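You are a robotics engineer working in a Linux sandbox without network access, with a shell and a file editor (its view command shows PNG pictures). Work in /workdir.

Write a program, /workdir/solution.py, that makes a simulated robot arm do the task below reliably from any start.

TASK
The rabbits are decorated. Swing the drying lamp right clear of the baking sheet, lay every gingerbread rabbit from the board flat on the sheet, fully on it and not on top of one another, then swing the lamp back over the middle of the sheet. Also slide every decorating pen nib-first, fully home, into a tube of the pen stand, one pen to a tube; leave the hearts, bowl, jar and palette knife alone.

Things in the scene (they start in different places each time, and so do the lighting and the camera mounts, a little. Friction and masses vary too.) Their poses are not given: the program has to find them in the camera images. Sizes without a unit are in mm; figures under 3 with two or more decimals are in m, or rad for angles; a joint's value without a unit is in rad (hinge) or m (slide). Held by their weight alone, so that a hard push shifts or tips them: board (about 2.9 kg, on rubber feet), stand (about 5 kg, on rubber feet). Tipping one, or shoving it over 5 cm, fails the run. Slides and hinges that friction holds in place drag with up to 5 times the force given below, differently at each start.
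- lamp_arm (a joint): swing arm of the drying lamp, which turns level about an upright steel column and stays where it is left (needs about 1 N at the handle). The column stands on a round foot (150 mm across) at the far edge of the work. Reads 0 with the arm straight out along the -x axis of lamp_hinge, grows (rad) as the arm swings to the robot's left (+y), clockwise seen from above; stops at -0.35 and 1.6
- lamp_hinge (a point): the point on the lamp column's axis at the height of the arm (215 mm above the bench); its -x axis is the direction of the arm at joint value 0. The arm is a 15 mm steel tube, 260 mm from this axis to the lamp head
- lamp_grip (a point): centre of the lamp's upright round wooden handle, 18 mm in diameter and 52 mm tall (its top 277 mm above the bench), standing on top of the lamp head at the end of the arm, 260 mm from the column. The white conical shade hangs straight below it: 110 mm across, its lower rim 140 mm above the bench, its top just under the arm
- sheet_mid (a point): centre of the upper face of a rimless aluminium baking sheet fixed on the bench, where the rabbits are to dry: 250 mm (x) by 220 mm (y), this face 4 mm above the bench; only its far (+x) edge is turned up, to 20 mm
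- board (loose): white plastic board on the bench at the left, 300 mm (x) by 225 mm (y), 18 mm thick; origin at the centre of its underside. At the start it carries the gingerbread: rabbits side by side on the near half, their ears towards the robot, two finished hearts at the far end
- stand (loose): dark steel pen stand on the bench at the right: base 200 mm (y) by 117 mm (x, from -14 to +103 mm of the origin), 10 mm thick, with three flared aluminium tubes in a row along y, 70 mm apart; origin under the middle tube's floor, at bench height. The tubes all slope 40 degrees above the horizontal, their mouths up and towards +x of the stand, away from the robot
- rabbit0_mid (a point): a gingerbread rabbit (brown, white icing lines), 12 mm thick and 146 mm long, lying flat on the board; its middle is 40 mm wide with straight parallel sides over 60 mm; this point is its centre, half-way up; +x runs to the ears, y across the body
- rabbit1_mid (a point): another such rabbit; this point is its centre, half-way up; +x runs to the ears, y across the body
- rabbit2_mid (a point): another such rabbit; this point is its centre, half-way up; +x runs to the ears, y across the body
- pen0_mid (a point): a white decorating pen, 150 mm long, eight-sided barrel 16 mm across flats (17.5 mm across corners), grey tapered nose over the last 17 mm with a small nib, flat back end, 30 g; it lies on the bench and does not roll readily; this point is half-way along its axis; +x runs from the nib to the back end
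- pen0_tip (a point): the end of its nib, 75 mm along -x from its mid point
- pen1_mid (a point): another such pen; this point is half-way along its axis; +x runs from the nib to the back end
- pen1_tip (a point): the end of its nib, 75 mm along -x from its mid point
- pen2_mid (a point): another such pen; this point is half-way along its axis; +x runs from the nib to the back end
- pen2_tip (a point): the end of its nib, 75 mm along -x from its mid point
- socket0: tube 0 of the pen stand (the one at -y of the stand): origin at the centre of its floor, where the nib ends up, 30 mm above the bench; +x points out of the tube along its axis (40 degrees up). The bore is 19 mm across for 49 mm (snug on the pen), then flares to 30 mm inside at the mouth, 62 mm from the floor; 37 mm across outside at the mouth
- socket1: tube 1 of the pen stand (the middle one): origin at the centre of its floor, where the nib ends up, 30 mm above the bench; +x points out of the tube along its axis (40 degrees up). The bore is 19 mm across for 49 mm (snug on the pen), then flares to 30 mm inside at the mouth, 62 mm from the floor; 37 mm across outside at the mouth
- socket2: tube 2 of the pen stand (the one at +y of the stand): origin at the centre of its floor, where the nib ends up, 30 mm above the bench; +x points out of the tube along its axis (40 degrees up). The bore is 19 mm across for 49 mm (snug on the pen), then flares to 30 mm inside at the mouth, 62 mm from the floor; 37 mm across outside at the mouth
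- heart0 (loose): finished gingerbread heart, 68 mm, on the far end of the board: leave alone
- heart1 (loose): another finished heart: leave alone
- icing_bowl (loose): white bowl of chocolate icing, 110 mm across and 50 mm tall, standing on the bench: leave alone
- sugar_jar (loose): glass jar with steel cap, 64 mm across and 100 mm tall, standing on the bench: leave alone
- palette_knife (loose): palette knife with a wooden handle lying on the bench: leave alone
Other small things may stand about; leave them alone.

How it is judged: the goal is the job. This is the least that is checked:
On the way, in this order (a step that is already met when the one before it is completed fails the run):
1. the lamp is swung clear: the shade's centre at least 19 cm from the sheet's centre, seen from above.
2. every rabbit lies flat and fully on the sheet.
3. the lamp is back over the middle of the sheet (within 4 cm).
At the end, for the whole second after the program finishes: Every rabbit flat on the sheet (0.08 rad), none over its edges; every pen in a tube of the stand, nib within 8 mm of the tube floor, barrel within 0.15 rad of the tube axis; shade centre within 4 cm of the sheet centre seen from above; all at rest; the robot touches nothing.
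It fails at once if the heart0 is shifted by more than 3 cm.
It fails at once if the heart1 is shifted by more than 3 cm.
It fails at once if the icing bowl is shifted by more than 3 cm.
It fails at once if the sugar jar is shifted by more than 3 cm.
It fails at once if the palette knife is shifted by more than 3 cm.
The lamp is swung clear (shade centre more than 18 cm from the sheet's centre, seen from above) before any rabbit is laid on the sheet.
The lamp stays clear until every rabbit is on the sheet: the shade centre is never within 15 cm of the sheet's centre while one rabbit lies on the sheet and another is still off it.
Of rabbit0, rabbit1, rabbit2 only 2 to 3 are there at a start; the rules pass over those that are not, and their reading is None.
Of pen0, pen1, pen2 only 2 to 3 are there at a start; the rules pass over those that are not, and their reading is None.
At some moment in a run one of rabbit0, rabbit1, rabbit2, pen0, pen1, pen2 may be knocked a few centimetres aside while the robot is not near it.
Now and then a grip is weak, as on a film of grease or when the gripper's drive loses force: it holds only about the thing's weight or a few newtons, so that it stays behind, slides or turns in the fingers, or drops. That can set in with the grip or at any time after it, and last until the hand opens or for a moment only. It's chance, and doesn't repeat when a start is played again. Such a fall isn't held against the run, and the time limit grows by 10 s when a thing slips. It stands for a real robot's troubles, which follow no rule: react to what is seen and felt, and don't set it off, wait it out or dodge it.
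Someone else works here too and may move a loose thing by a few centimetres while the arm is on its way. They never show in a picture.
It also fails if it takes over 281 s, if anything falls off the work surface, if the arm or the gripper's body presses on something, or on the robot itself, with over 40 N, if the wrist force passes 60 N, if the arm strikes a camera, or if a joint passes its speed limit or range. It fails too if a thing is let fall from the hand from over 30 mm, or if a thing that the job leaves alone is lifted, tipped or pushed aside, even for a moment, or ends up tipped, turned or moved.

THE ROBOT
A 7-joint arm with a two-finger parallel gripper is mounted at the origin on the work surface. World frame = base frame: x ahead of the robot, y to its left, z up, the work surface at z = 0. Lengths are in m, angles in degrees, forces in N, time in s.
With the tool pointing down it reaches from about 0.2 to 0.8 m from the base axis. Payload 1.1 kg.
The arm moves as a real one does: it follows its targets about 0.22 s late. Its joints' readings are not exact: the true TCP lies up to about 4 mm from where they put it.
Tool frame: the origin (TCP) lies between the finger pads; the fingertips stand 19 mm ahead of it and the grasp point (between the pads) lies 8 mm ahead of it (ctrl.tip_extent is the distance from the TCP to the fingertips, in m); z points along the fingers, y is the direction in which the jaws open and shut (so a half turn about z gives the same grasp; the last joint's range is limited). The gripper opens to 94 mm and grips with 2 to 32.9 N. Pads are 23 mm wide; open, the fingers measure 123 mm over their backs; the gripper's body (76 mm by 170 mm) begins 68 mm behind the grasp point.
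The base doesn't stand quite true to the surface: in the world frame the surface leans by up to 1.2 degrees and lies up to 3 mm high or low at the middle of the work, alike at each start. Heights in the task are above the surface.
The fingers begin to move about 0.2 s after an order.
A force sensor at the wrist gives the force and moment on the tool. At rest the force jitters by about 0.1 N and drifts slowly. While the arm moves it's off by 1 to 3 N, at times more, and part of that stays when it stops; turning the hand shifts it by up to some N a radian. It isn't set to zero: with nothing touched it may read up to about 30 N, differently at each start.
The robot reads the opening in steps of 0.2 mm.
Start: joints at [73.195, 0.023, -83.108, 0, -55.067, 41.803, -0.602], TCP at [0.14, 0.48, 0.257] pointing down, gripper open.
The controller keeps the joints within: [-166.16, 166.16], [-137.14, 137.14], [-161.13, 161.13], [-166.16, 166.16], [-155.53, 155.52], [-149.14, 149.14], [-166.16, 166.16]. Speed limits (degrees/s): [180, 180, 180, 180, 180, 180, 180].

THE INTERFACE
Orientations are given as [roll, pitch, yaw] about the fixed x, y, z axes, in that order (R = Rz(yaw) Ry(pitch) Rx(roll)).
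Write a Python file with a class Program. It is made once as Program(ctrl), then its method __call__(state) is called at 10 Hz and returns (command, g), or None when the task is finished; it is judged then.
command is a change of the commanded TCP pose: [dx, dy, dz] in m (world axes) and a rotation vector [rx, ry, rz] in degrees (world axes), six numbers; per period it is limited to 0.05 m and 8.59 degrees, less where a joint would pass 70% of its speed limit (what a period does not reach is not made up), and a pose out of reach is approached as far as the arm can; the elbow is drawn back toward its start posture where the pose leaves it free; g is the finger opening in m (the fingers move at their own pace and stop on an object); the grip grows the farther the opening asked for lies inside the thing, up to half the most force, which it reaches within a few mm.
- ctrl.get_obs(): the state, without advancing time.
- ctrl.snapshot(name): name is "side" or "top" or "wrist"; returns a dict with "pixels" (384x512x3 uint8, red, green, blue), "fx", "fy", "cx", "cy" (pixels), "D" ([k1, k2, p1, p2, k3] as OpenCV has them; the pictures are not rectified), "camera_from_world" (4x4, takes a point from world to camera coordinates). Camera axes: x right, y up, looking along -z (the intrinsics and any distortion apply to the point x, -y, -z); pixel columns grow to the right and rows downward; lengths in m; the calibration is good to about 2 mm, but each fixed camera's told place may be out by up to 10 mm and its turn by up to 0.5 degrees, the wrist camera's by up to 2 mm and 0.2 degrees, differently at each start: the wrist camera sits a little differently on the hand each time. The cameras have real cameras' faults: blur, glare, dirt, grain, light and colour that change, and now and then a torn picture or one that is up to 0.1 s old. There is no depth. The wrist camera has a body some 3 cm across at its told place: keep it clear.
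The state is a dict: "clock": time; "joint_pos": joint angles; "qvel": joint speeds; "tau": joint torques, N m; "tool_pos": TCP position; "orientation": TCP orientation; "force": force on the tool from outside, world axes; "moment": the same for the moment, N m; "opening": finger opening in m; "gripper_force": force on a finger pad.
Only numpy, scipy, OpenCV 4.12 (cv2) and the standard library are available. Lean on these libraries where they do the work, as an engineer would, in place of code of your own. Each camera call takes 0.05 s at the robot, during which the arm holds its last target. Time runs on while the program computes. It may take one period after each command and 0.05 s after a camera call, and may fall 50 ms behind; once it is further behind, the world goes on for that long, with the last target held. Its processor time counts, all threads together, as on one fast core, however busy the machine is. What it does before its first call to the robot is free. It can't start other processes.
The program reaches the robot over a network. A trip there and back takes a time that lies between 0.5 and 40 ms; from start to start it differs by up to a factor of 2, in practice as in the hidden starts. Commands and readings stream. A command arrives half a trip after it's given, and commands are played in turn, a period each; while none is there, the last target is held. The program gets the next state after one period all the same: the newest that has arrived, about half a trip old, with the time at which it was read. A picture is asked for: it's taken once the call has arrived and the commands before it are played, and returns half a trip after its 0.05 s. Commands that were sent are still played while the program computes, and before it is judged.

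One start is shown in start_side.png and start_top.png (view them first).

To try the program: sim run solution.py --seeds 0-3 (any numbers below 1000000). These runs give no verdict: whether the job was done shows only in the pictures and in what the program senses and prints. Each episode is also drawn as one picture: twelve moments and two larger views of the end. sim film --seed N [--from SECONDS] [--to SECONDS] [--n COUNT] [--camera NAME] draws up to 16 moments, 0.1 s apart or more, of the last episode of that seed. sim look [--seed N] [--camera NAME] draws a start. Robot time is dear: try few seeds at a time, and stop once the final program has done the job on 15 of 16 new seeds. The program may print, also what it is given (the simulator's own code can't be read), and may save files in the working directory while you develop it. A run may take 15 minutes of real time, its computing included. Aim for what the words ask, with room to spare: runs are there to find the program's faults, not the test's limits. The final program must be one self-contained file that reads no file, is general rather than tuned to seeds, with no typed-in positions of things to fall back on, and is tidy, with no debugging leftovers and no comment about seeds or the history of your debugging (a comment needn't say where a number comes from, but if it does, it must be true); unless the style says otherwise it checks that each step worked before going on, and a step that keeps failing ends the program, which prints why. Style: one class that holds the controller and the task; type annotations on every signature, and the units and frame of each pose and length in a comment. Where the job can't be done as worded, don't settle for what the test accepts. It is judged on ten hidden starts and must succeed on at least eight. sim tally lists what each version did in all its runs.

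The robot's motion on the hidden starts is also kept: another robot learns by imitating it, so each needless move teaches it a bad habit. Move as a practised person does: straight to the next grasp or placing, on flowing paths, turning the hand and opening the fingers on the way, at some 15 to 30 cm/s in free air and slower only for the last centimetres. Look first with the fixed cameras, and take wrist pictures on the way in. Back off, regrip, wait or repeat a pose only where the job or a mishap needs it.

View /workdir/start_side.png

View /workdir/start_top.png

```bash
cd /workdir; ls -la; sim --help; sim run --help; sim look --help; sim film --help; nproc; python3 -V; python3 -c "import scipy,numpy,cv2;print(scipy.__version__,numpy.__version__,cv2.__version__)"; pip list 2>/dev/null
```

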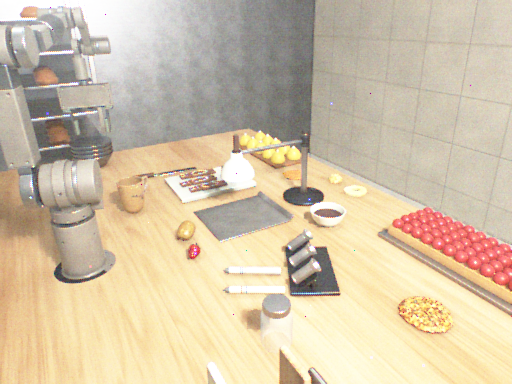

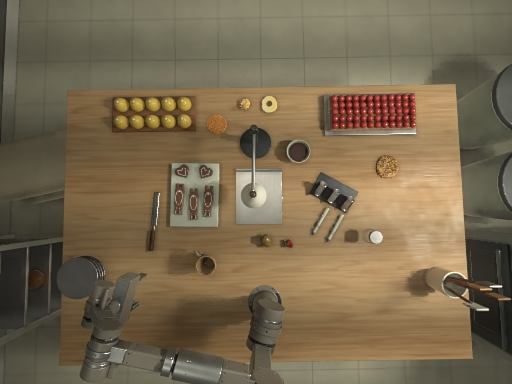

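```text
total 540
drwxr-xr-x  3 agent agent   4096 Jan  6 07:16 .
drwxr-xr-x 23 root  root    4096 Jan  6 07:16 ..
drwxr-xr-x  2 agent agent   4096 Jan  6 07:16 pics
-rw-r--r--  1 agent agent 327590 Jan  1  1970 start_side.png
-rw-r--r--  1 agent agent 210140 Jan  1  1970 start_top.png
usage: sim [-h] {run,look,film,tally} ...

positional arguments:
  {run,look,film,tally}

options:
  -h, --help            show this help message and exit
usage: sim run [-h] [--seeds SEEDS] [--film] program

positional arguments:
  program

options:
  -h, --help     show this help message and exit
  --seeds SEEDS
  --film
usage: sim look [-h] [--seed SEED] [--camera CAMERA]

options:
  -h, --help       show this help message and exit
  --seed SEED
  --camera CAMERA
usage: sim film [-h] [--seed SEED] [--from START] [--to STOP] [--n N]
                [--camera CAMERA]

options:
  -h, --help       show this help message and exit
  --seed SEED
  --from START
  --to STOP
  --n N
  --camera CAMERA
4
Python 3.13.15
1.16.1 2.3.5 4.12.0
```

```bash
cd /workdir; mkdir -p d; cat > cap.py <<'E'
import numpy as np, pickle, time, os
class Program:
    def __init__(s, ctrl):
        s.c=ctrl
        print([a for a in dir(ctrl) if not a.startswith('_')], ctrl.tip_extent)
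    def __call__(s, st):
        d={n:s.c.snapshot(n) for n in ('top','side','wrist')}
        d['st']=st
        i=0
        while os.path.exists(f'd/s{i}.pkl'): i+=1
        pickle.dump(d,open(f'd/s{i}.pkl','wb'))
        np.set_printoptions(precision=4,suppress=True)
        print(i,st)
        for n in ('top','side','wrist'):
            print(n,{k:v for k,v in d[n].items() if k!='pixels'}, np.linalg.inv(d[n]['camera_from_world']))
        return None
E
sim run cap.py --seeds 0; ls pics d; sim look --seed 1 --camera top; sim tally
```

```text
seed 0: ran (1.51 s)
  peaks (forces smoothed over 0.04 s; joint_speed as a share of its limit): {'wrist_N': 0.03, 'joint_speed': 0.0}
  printed:
    ['PlanningError', 'get_obs', 'snapshot', 'tip_extent'] 0.019
    0 {'clock': 0.0, 'joint_pos': array([ 73.1946,   0.0559, -83.1663,   0.0047, -55.0797,  41.803 ,
            -0.6013]), 'qvel': array([-0.1324, -0.0641, -0.1142, -0.0252,  0.0786,  0.2303,  0.0054]), 'tau': array([  0.2023, -15.6445,  15.8185,  -0.3942,   1.3741,  -0.0134,
             0.0228]), 'tool_pos': array([0.1394, 0.4797, 0.2567]), 'orientation': array([ 179.9942,   -0.1049, -106.2036]), 'force': array([ 2.4178,  4.6563, -7.7999]), 'moment': array([ 0.1979, -0.0196,  0.0484]), 'gripper_force': 0.0, 'opening': 0.094068}
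    top {'fx': 278.496, 'fy': 278.496, 'cx': 262.58799999999997, 'cy': 192.428, 'D': array([0., 0., 0., 0., 0.]), 'camera_from_world': array([[ 0.0082, -0.9999,  0.0116,  0.0087],
           [ 0.9952,  0.0093,  0.0977, -0.5277],
           [-0.0978,  0.0108,  0.9951, -1.2663],
           [ 0.    ,  0.    ,  0.    ,  1.    ]])} [[ 0.0082  0.9952 -0.0978  0.4012]
     [-0.9999  0.0093  0.0108  0.0272]
     [ 0.0116  0.0977  0.9951  1.3116]
     [ 0.      0.      0.      1.    ]]
    side {'fx': 391.672, 'fy': 391.672, 'cx': 253.02800000000002, 'cy': 173.652, 'D': array([0., 0., 0., 0., 0.]), 'camera_from_world': array([[ 0.8784, -0.4779,  0.0006, -0.4449],
           [ 0.1795,  0.331 ,  0.9264, -0.2406],
           [-0.4429, -0.8137,  0.3765, -1.0622],
           [ 0.    ,  0.    ,  0.    ,  1.    ]])} [[ 0.8784  0.1795 -0.4429 -0.0365]
     [-0.4779  0.331  -0.8137 -0.9972]
     [ 0.0006  0.9264  0.3765  0.6231]
     [ 0.      0.      0.      1.    ]]
    wrist {'fx': 312.512, 'fy': 312.072, 'cx': 253.62800000000001, 'cy': 191.756, 'D': array([-0.0545,  0.0637,  0.0004,  0.0006, -0.0215]), 'camera_from_world': array([[ 0.9604, -0.2786,  0.0003,  0.004 ],
           [ 0.2664,  0.9181, -0.2934, -0.4392],
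           [ 0.0815,  0.2818,  0.956 , -0.5419],
           [ 0.    ,  0.    ,  0.    ,  1.    ]])} [[ 0.9604  0.2664  0.0815  0.1574]
     [-0.2786  0.9181  0.2818  0.5571]
     [ 0.0003 -0.2934  0.956   0.3892]
     [ 0.      0.      0.      1.    ]]
1 run
d:
s0.pkl

pics:
picture: /workdir/pics/look_1.png
version 1, cap.py: 1 runs, on seeds 0; peak wrist force 0 N, highest fall 0 mm, largest shift of a thing to be left alone 0 mm
The program as it stands hasn't run.
```

```bash
cd /workdir; sim run cap.py --seeds 1-7 | grep -E "seed|^ +(top|side|wrist)" | cut -c1-200; cat > v.py <<'E'
import pickle,cv2,numpy as np
T=[];S=[]
for i in range(8):
    d=pickle.load(open(f'd/s{i}.pkl','rb'))
    T.append(cv2.resize(d['top']['pixels'][90:290,130:410,::-1],None,fx=3,fy=3,interpolation=cv2.INTER_CUBIC))
    S.append(d['side']['pixels'][:,:,::-1])
    cv2.imwrite(f'd/w{i}.png',d['wrist']['pixels'][:,:,::-1])
for k in range(2):
    t=T[4*k:4*k+4]
    cv2.imwrite(f'd/top{k}.png',np.vstack([np.hstack(t[:2]),np.hstack(t[2:])]))
cv2.imwrite('d/side.png',np.vstack([np.hstack(S[:3]),np.hstack(S[3:6]),np.hstack(S[6:]+[cv2.imread('d/w0.png')])]))
E
python3 v.py
```

View /workdir/d/top0.png

View /workdir/d/top1.png

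View /workdir/d/side.png

```text
seed 1: ran (1.54 s)
    top {'fx': 278.496, 'fy': 278.496, 'cx': 262.58799999999997, 'cy': 192.428, 'D': array([0., 0., 0., 0., 0.]), 'camera_from_world': array([[ 0.0141, -0.9993,  0.0354, -0.0021],
    side {'fx': 391.672, 'fy': 391.672, 'cx': 253.02800000000002, 'cy': 173.652, 'D': array([0., 0., 0., 0., 0.]), 'camera_from_world': array([[ 0.8917, -0.4525,  0.0092, -0.4406],
    wrist {'fx': 312.512, 'fy': 312.072, 'cx': 253.62800000000001, 'cy': 191.756, 'D': array([-0.0545,  0.0637,  0.0004,  0.0006, -0.0215]), 'camera_from_world': array([[ 0.9604, -0.2786,  0.0003,  0.
seed 2: ran (1.51 s)
    top {'fx': 278.496, 'fy': 278.496, 'cx': 262.58799999999997, 'cy': 192.428, 'D': array([0., 0., 0., 0., 0.]), 'camera_from_world': array([[ 0.0021, -0.9998, -0.0192,  0.0428],
    side {'fx': 391.672, 'fy': 391.672, 'cx': 253.02800000000002, 'cy': 173.652, 'D': array([0., 0., 0., 0., 0.]), 'camera_from_world': array([[ 0.8875, -0.4589,  0.042 , -0.4492],
    wrist {'fx': 312.512, 'fy': 312.072, 'cx': 253.62800000000001, 'cy': 191.756, 'D': array([-0.0545,  0.0637,  0.0004,  0.0006, -0.0215]), 'camera_from_world': array([[ 0.9604, -0.2786,  0.0003,  0.
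seed 3: ran (1.53 s)
    top {'fx': 278.496, 'fy': 278.496, 'cx': 262.58799999999997, 'cy': 192.428, 'D': array([0., 0., 0., 0., 0.]), 'camera_from_world': array([[ 0.0151, -0.9998,  0.0095, -0.0033],
    side {'fx': 391.672, 'fy': 391.672, 'cx': 253.02800000000002, 'cy': 173.652, 'D': array([0., 0., 0., 0., 0.]), 'camera_from_world': array([[ 0.8953, -0.4441,  0.0334, -0.4401],
    wrist {'fx': 312.512, 'fy': 312.072, 'cx': 253.62800000000001, 'cy': 191.756, 'D': array([-0.0545,  0.0637,  0.0004,  0.0006, -0.0215]), 'camera_from_world': array([[ 0.9604, -0.2786,  0.0003,  0.
seed 4: ran (1.54 s)
    top {'fx': 278.496, 'fy': 278.496, 'cx': 262.58799999999997, 'cy': 192.428, 'D': array([0., 0., 0., 0., 0.]), 'camera_from_world': array([[-0.0299, -0.9995,  0.0089,  0.0203],
    side {'fx': 391.672, 'fy': 391.672, 'cx': 253.02800000000002, 'cy': 173.652, 'D': array([0., 0., 0., 0., 0.]), 'camera_from_world': array([[ 0.8695, -0.494 , -0.0037, -0.4491],
    wrist {'fx': 312.512, 'fy': 312.072, 'cx': 253.62800000000001, 'cy': 191.756, 'D': array([-0.0545,  0.0637,  0.0004,  0.0006, -0.0215]), 'camera_from_world': array([[ 0.9604, -0.2786,  0.0003,  0.
seed 5: ran (1.51 s)
    top {'fx': 278.496, 'fy': 278.496, 'cx': 262.58799999999997, 'cy': 192.428, 'D': array([0., 0., 0., 0., 0.]), 'camera_from_world': array([[-0.0098, -0.9998,  0.0183,  0.007 ],
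    side {'fx': 391.672, 'fy': 391.672, 'cx': 253.02800000000002, 'cy': 173.652, 'D': array([0., 0., 0., 0., 0.]), 'camera_from_world': array([[ 0.8924, -0.4511,  0.0022, -0.424 ],
    wrist {'fx': 312.512, 'fy': 312.072, 'cx': 253.62800000000001, 'cy': 191.756, 'D': array([-0.0545,  0.0637,  0.0004,  0.0006, -0.0215]), 'camera_from_world': array([[ 0.9604, -0.2786,  0.0003,  0.
seed 6: ran (1.5 s)
    top {'fx': 278.496, 'fy': 278.496, 'cx': 262.58799999999997, 'cy': 192.428, 'D': array([0., 0., 0., 0., 0.]), 'camera_from_world': array([[ 0.0197, -0.9994,  0.0277, -0.0107],
    side {'fx': 391.672, 'fy': 391.672, 'cx': 253.02800000000002, 'cy': 173.652, 'D': array([0., 0., 0., 0., 0.]), 'camera_from_world': array([[ 0.8819, -0.4709,  0.0212, -0.4375],
    wrist {'fx': 312.512, 'fy': 312.072, 'cx': 253.62800000000001, 'cy': 191.756, 'D': array([-0.0545,  0.0637,  0.0004,  0.0006, -0.0215]), 'camera_from_world': array([[ 0.9604, -0.2786,  0.0003,  0.
seed 7: ran (1.51 s)
    top {'fx': 278.496, 'fy': 278.496, 'cx': 262.58799999999997, 'cy': 192.428, 'D': array([0., 0., 0., 0., 0.]), 'camera_from_world': array([[ 0.0317, -0.9995, -0.0007,  0.0152],
    side {'fx': 391.672, 'fy': 391.672, 'cx': 253.02800000000002, 'cy': 173.652, 'D': array([0., 0., 0., 0., 0.]), 'camera_from_world': array([[ 0.8835, -0.4684, -0.0109, -0.4225],
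    wrist {'fx': 312.512, 'fy': 312.072, 'cx': 253.62800000000001, 'cy': 191.756, 'D': array([-0.0545,  0.0637,  0.0004,  0.0006, -0.0215]), 'camera_from_world': array([[ 0.9604, -0.2786,  0.0003,  0.
```

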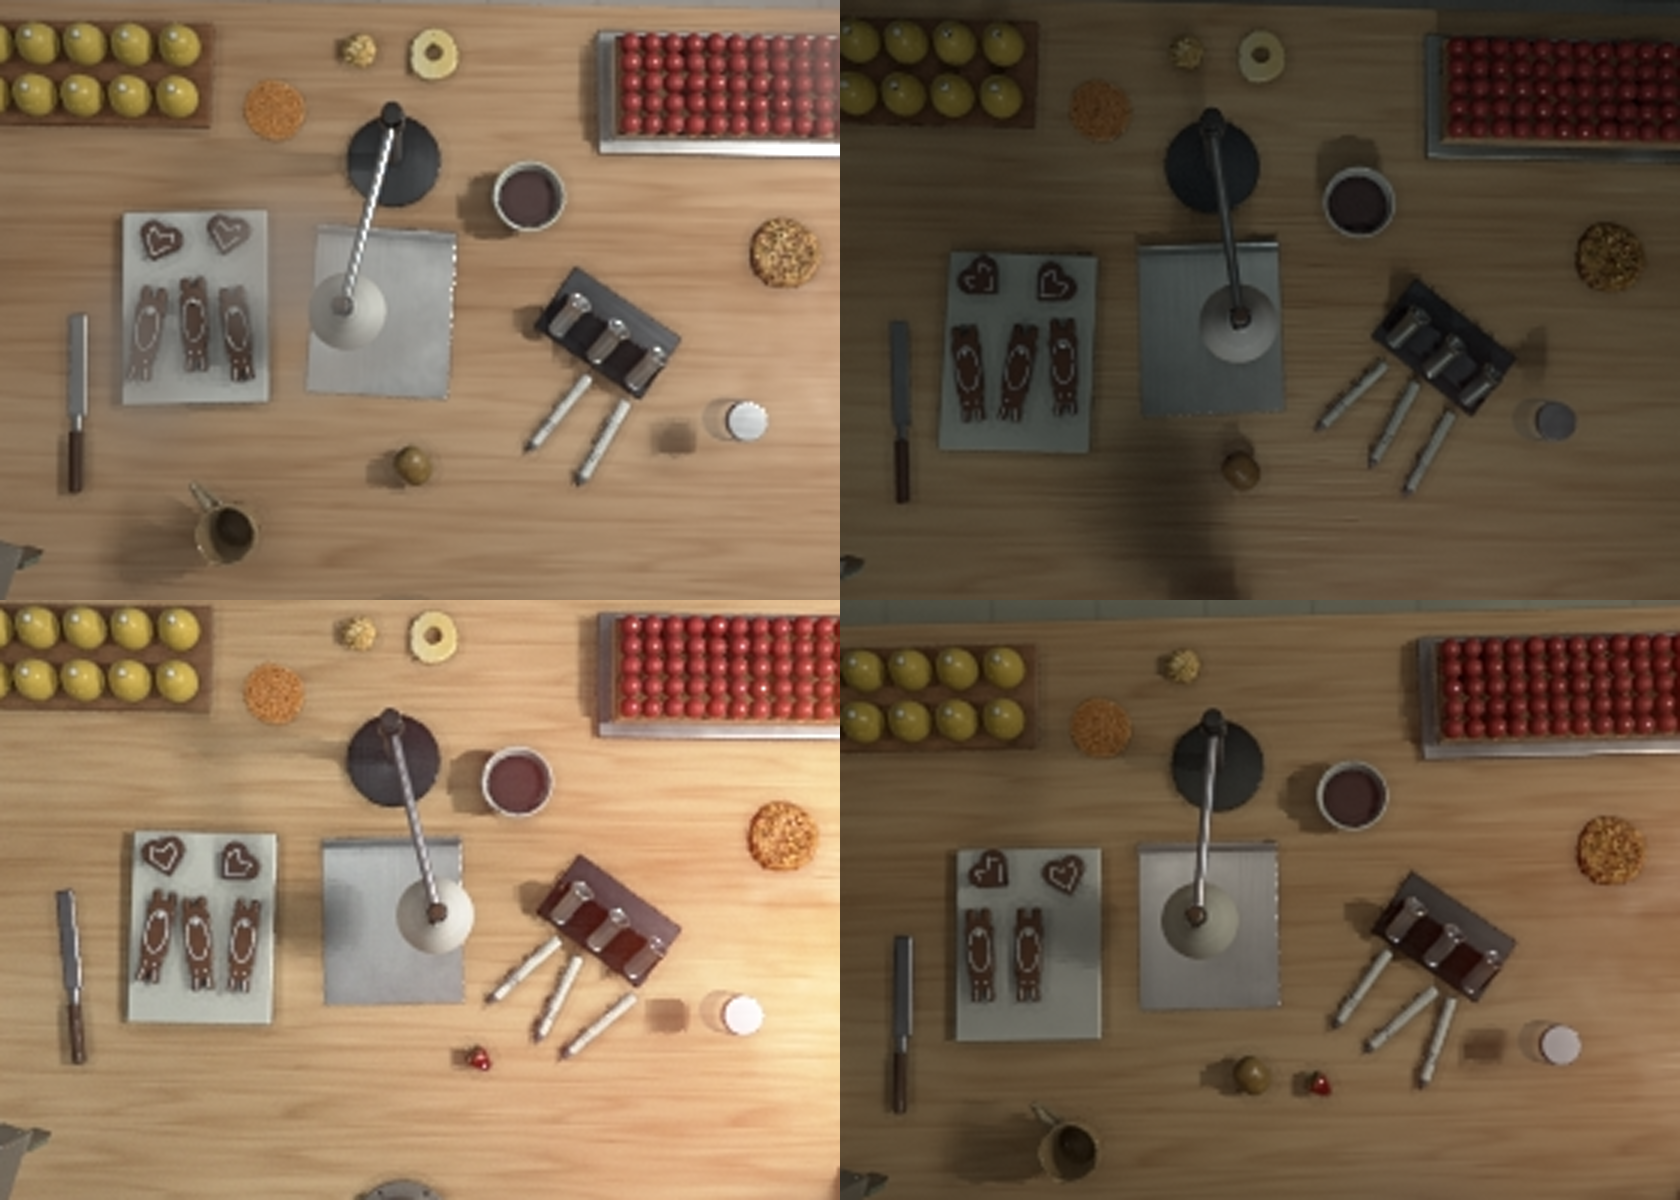

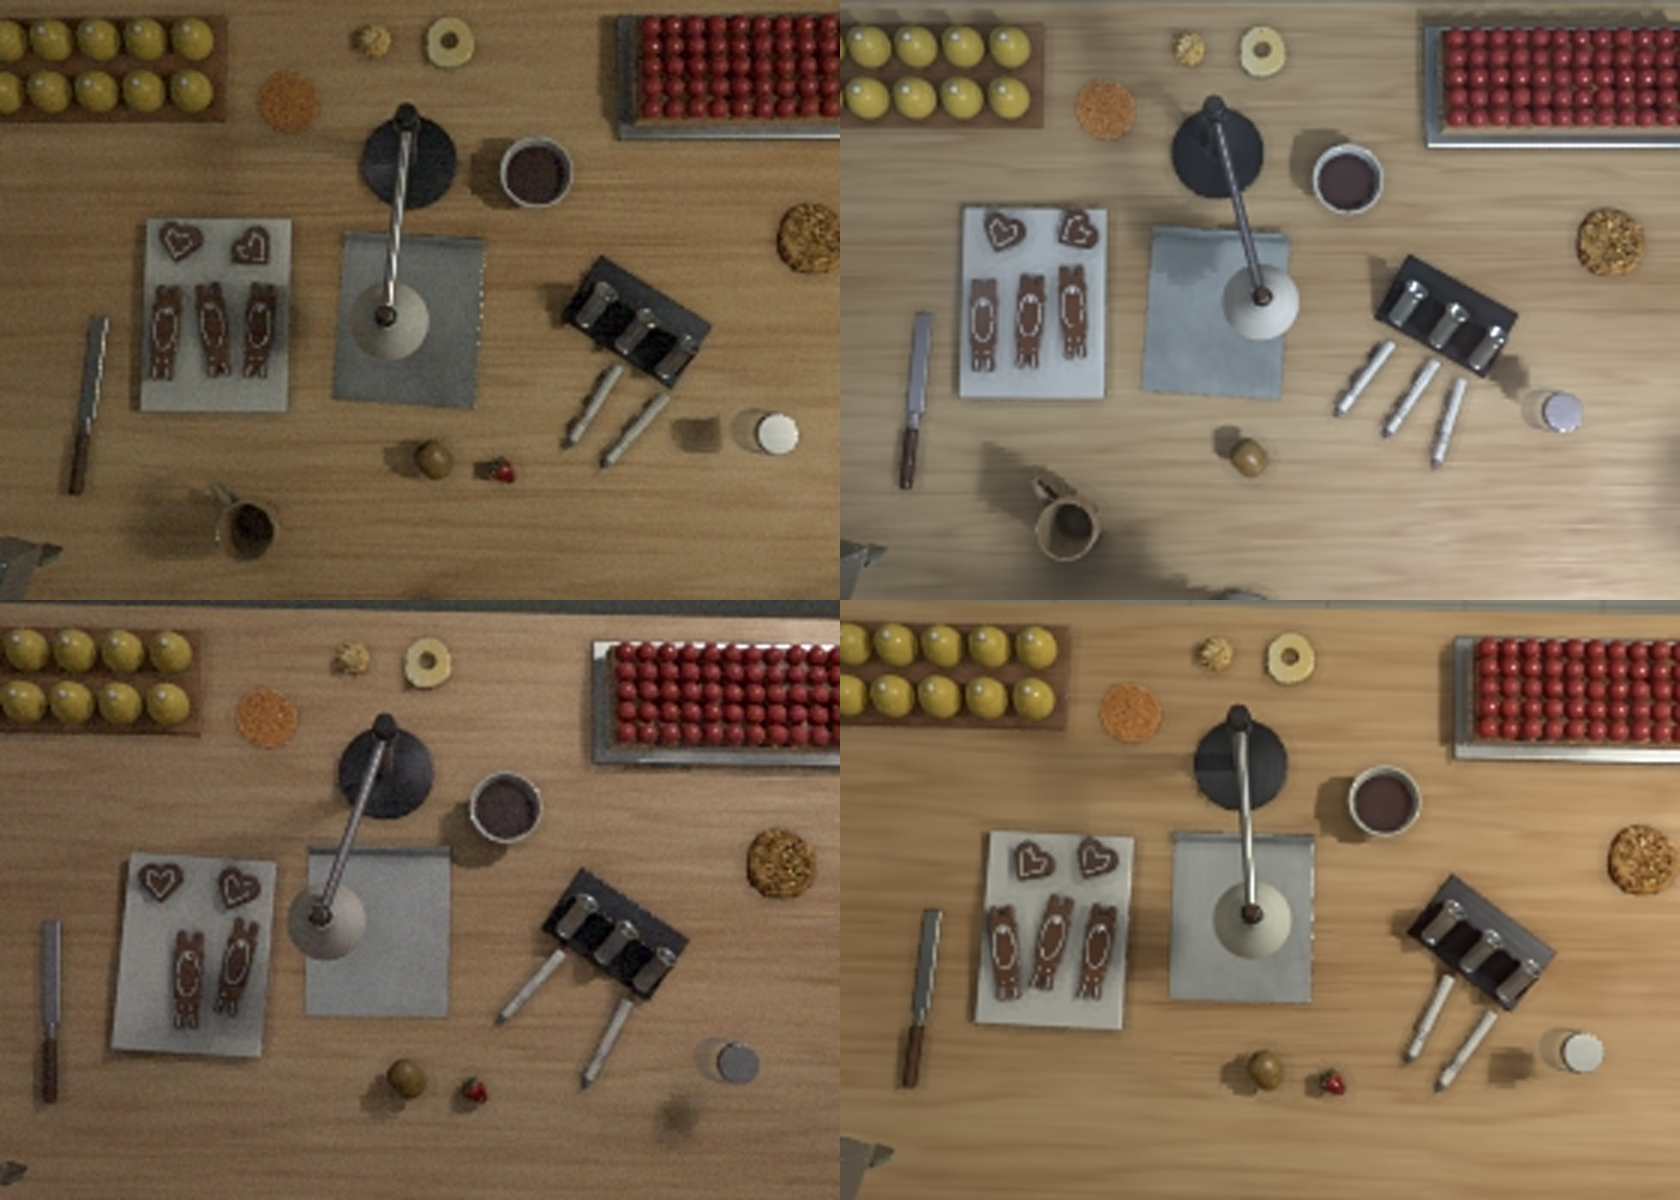

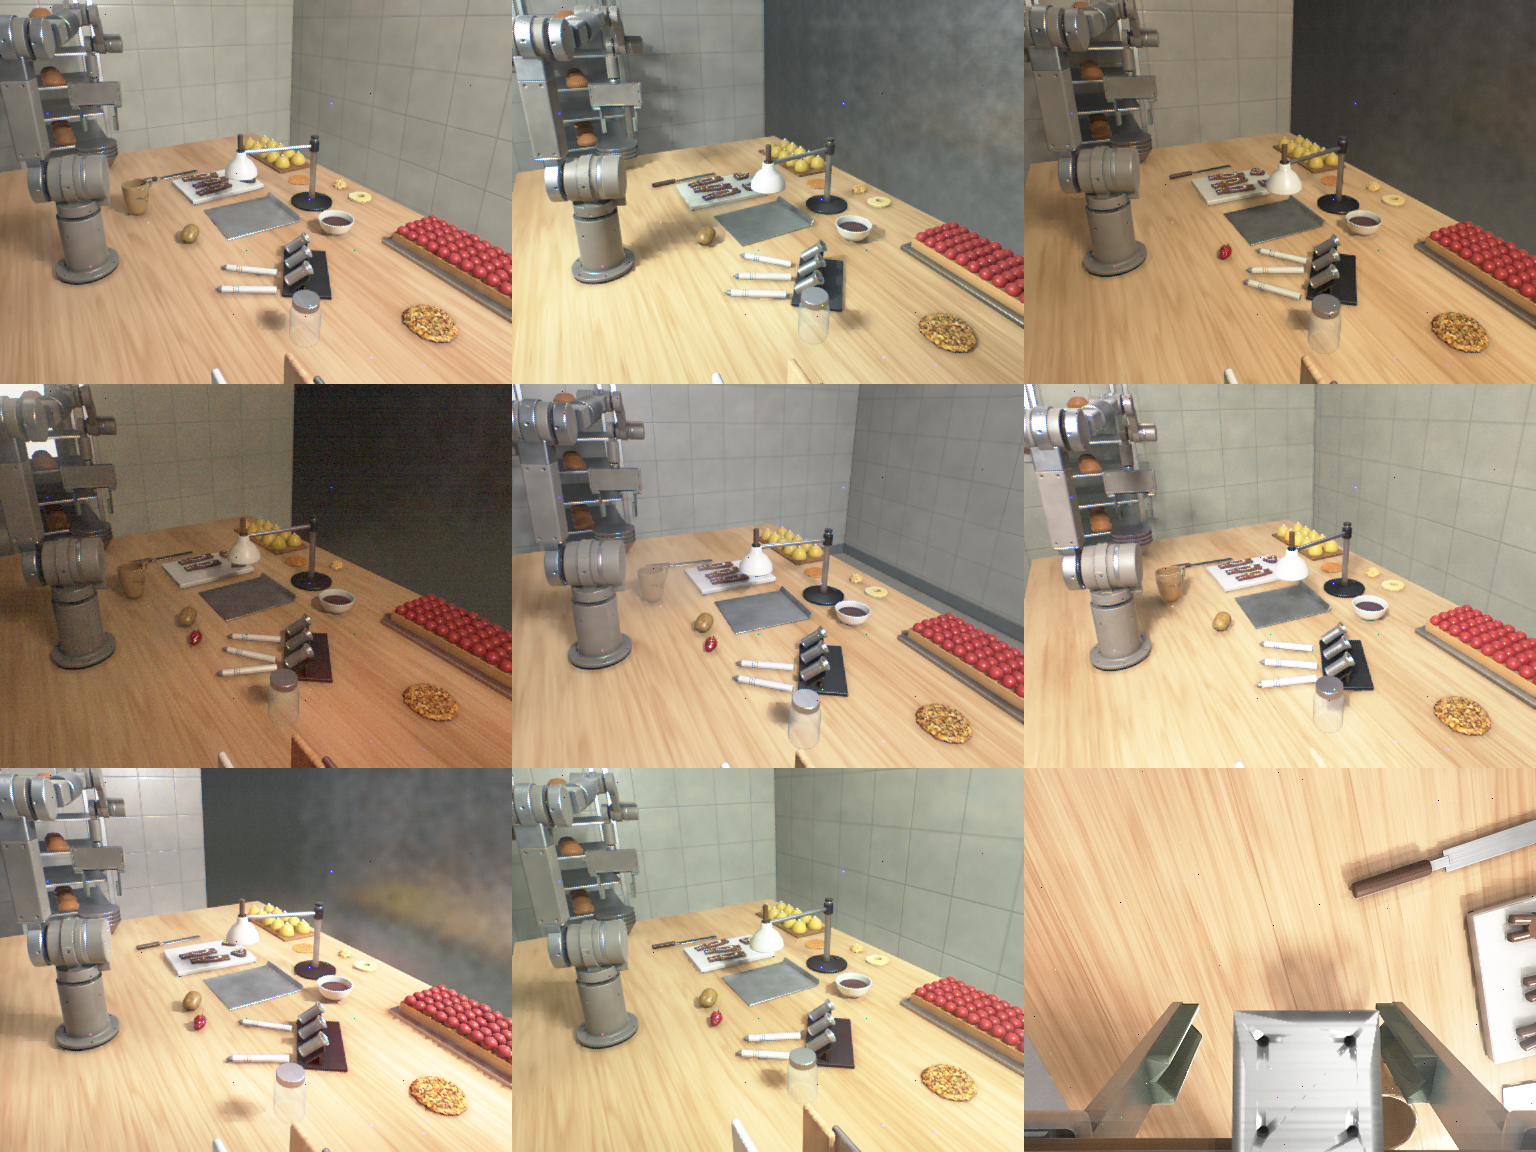

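```bash
cd /workdir; cat > v2.py <<'E'
import pickle,cv2,numpy as np
def proj(s,P):
    T=s['camera_from_world'];q=P@T[:3,:3].T+T[:3,3]
    x=q[...,0]/-q[...,2];y=q[...,1]/q[...,2]
    return np.stack([x*s['fx']+s['cx'],y*s['fy']+s['cy']],-1)
O=[]
for i in range(8):
    d=pickle.load(open(f'd/s{i}.pkl','rb'));s=d['top']
    X,Y=np.meshgrid(np.arange(0.9,0.1,-.0025),np.arange(0.65,-0.65,-.0025),indexing='ij')
    uv=proj(s,np.stack([X,Y,0*X],-1)).astype(np.float32)
    im=cv2.remap(s['pixels'],uv[...,0],uv[...,1],cv2.INTER_CUBIC).astype(np.float32)
    L=np.log(im+4);w=np.median(L.reshape(-1,3),0);L-=w
    print(np.exp(w))
    c=L[...,2]-L[...,0]; l=L.mean(2)
    O.append(np.hstack([np.clip(np.exp(L)*128,0,255)[...,::-1],np.dstack([np.clip(c*250+64,0,255)]*3),np.dstack([np.clip(L[...,2]*100+128,0,255)]*3)]))
cv2.imwrite('d/a.png',np.vstack(O[:4]));cv2.imwrite('d/b.png',np.vstack(O[4:]))
E
python3 v2.py
```

View /workdir/d/a.png

```text
[151.99998  128.       100.999985]
[75.       66.00001  48.999992]
[182.99997  157.00002  120.000015]
[108.00001   89.000015  64.      ]
[111.999985  92.999985  66.00001 ]
[144.       134.00005  111.999985]
[120.000015  98.000015  75.      ]
[147.00003 122.99999  88.00001]
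[ WARN:0@0.228] global loadsave.cpp:1063 imwrite_ Unsupported depth image for selected encoder is fallbacked to CV_8U.
```

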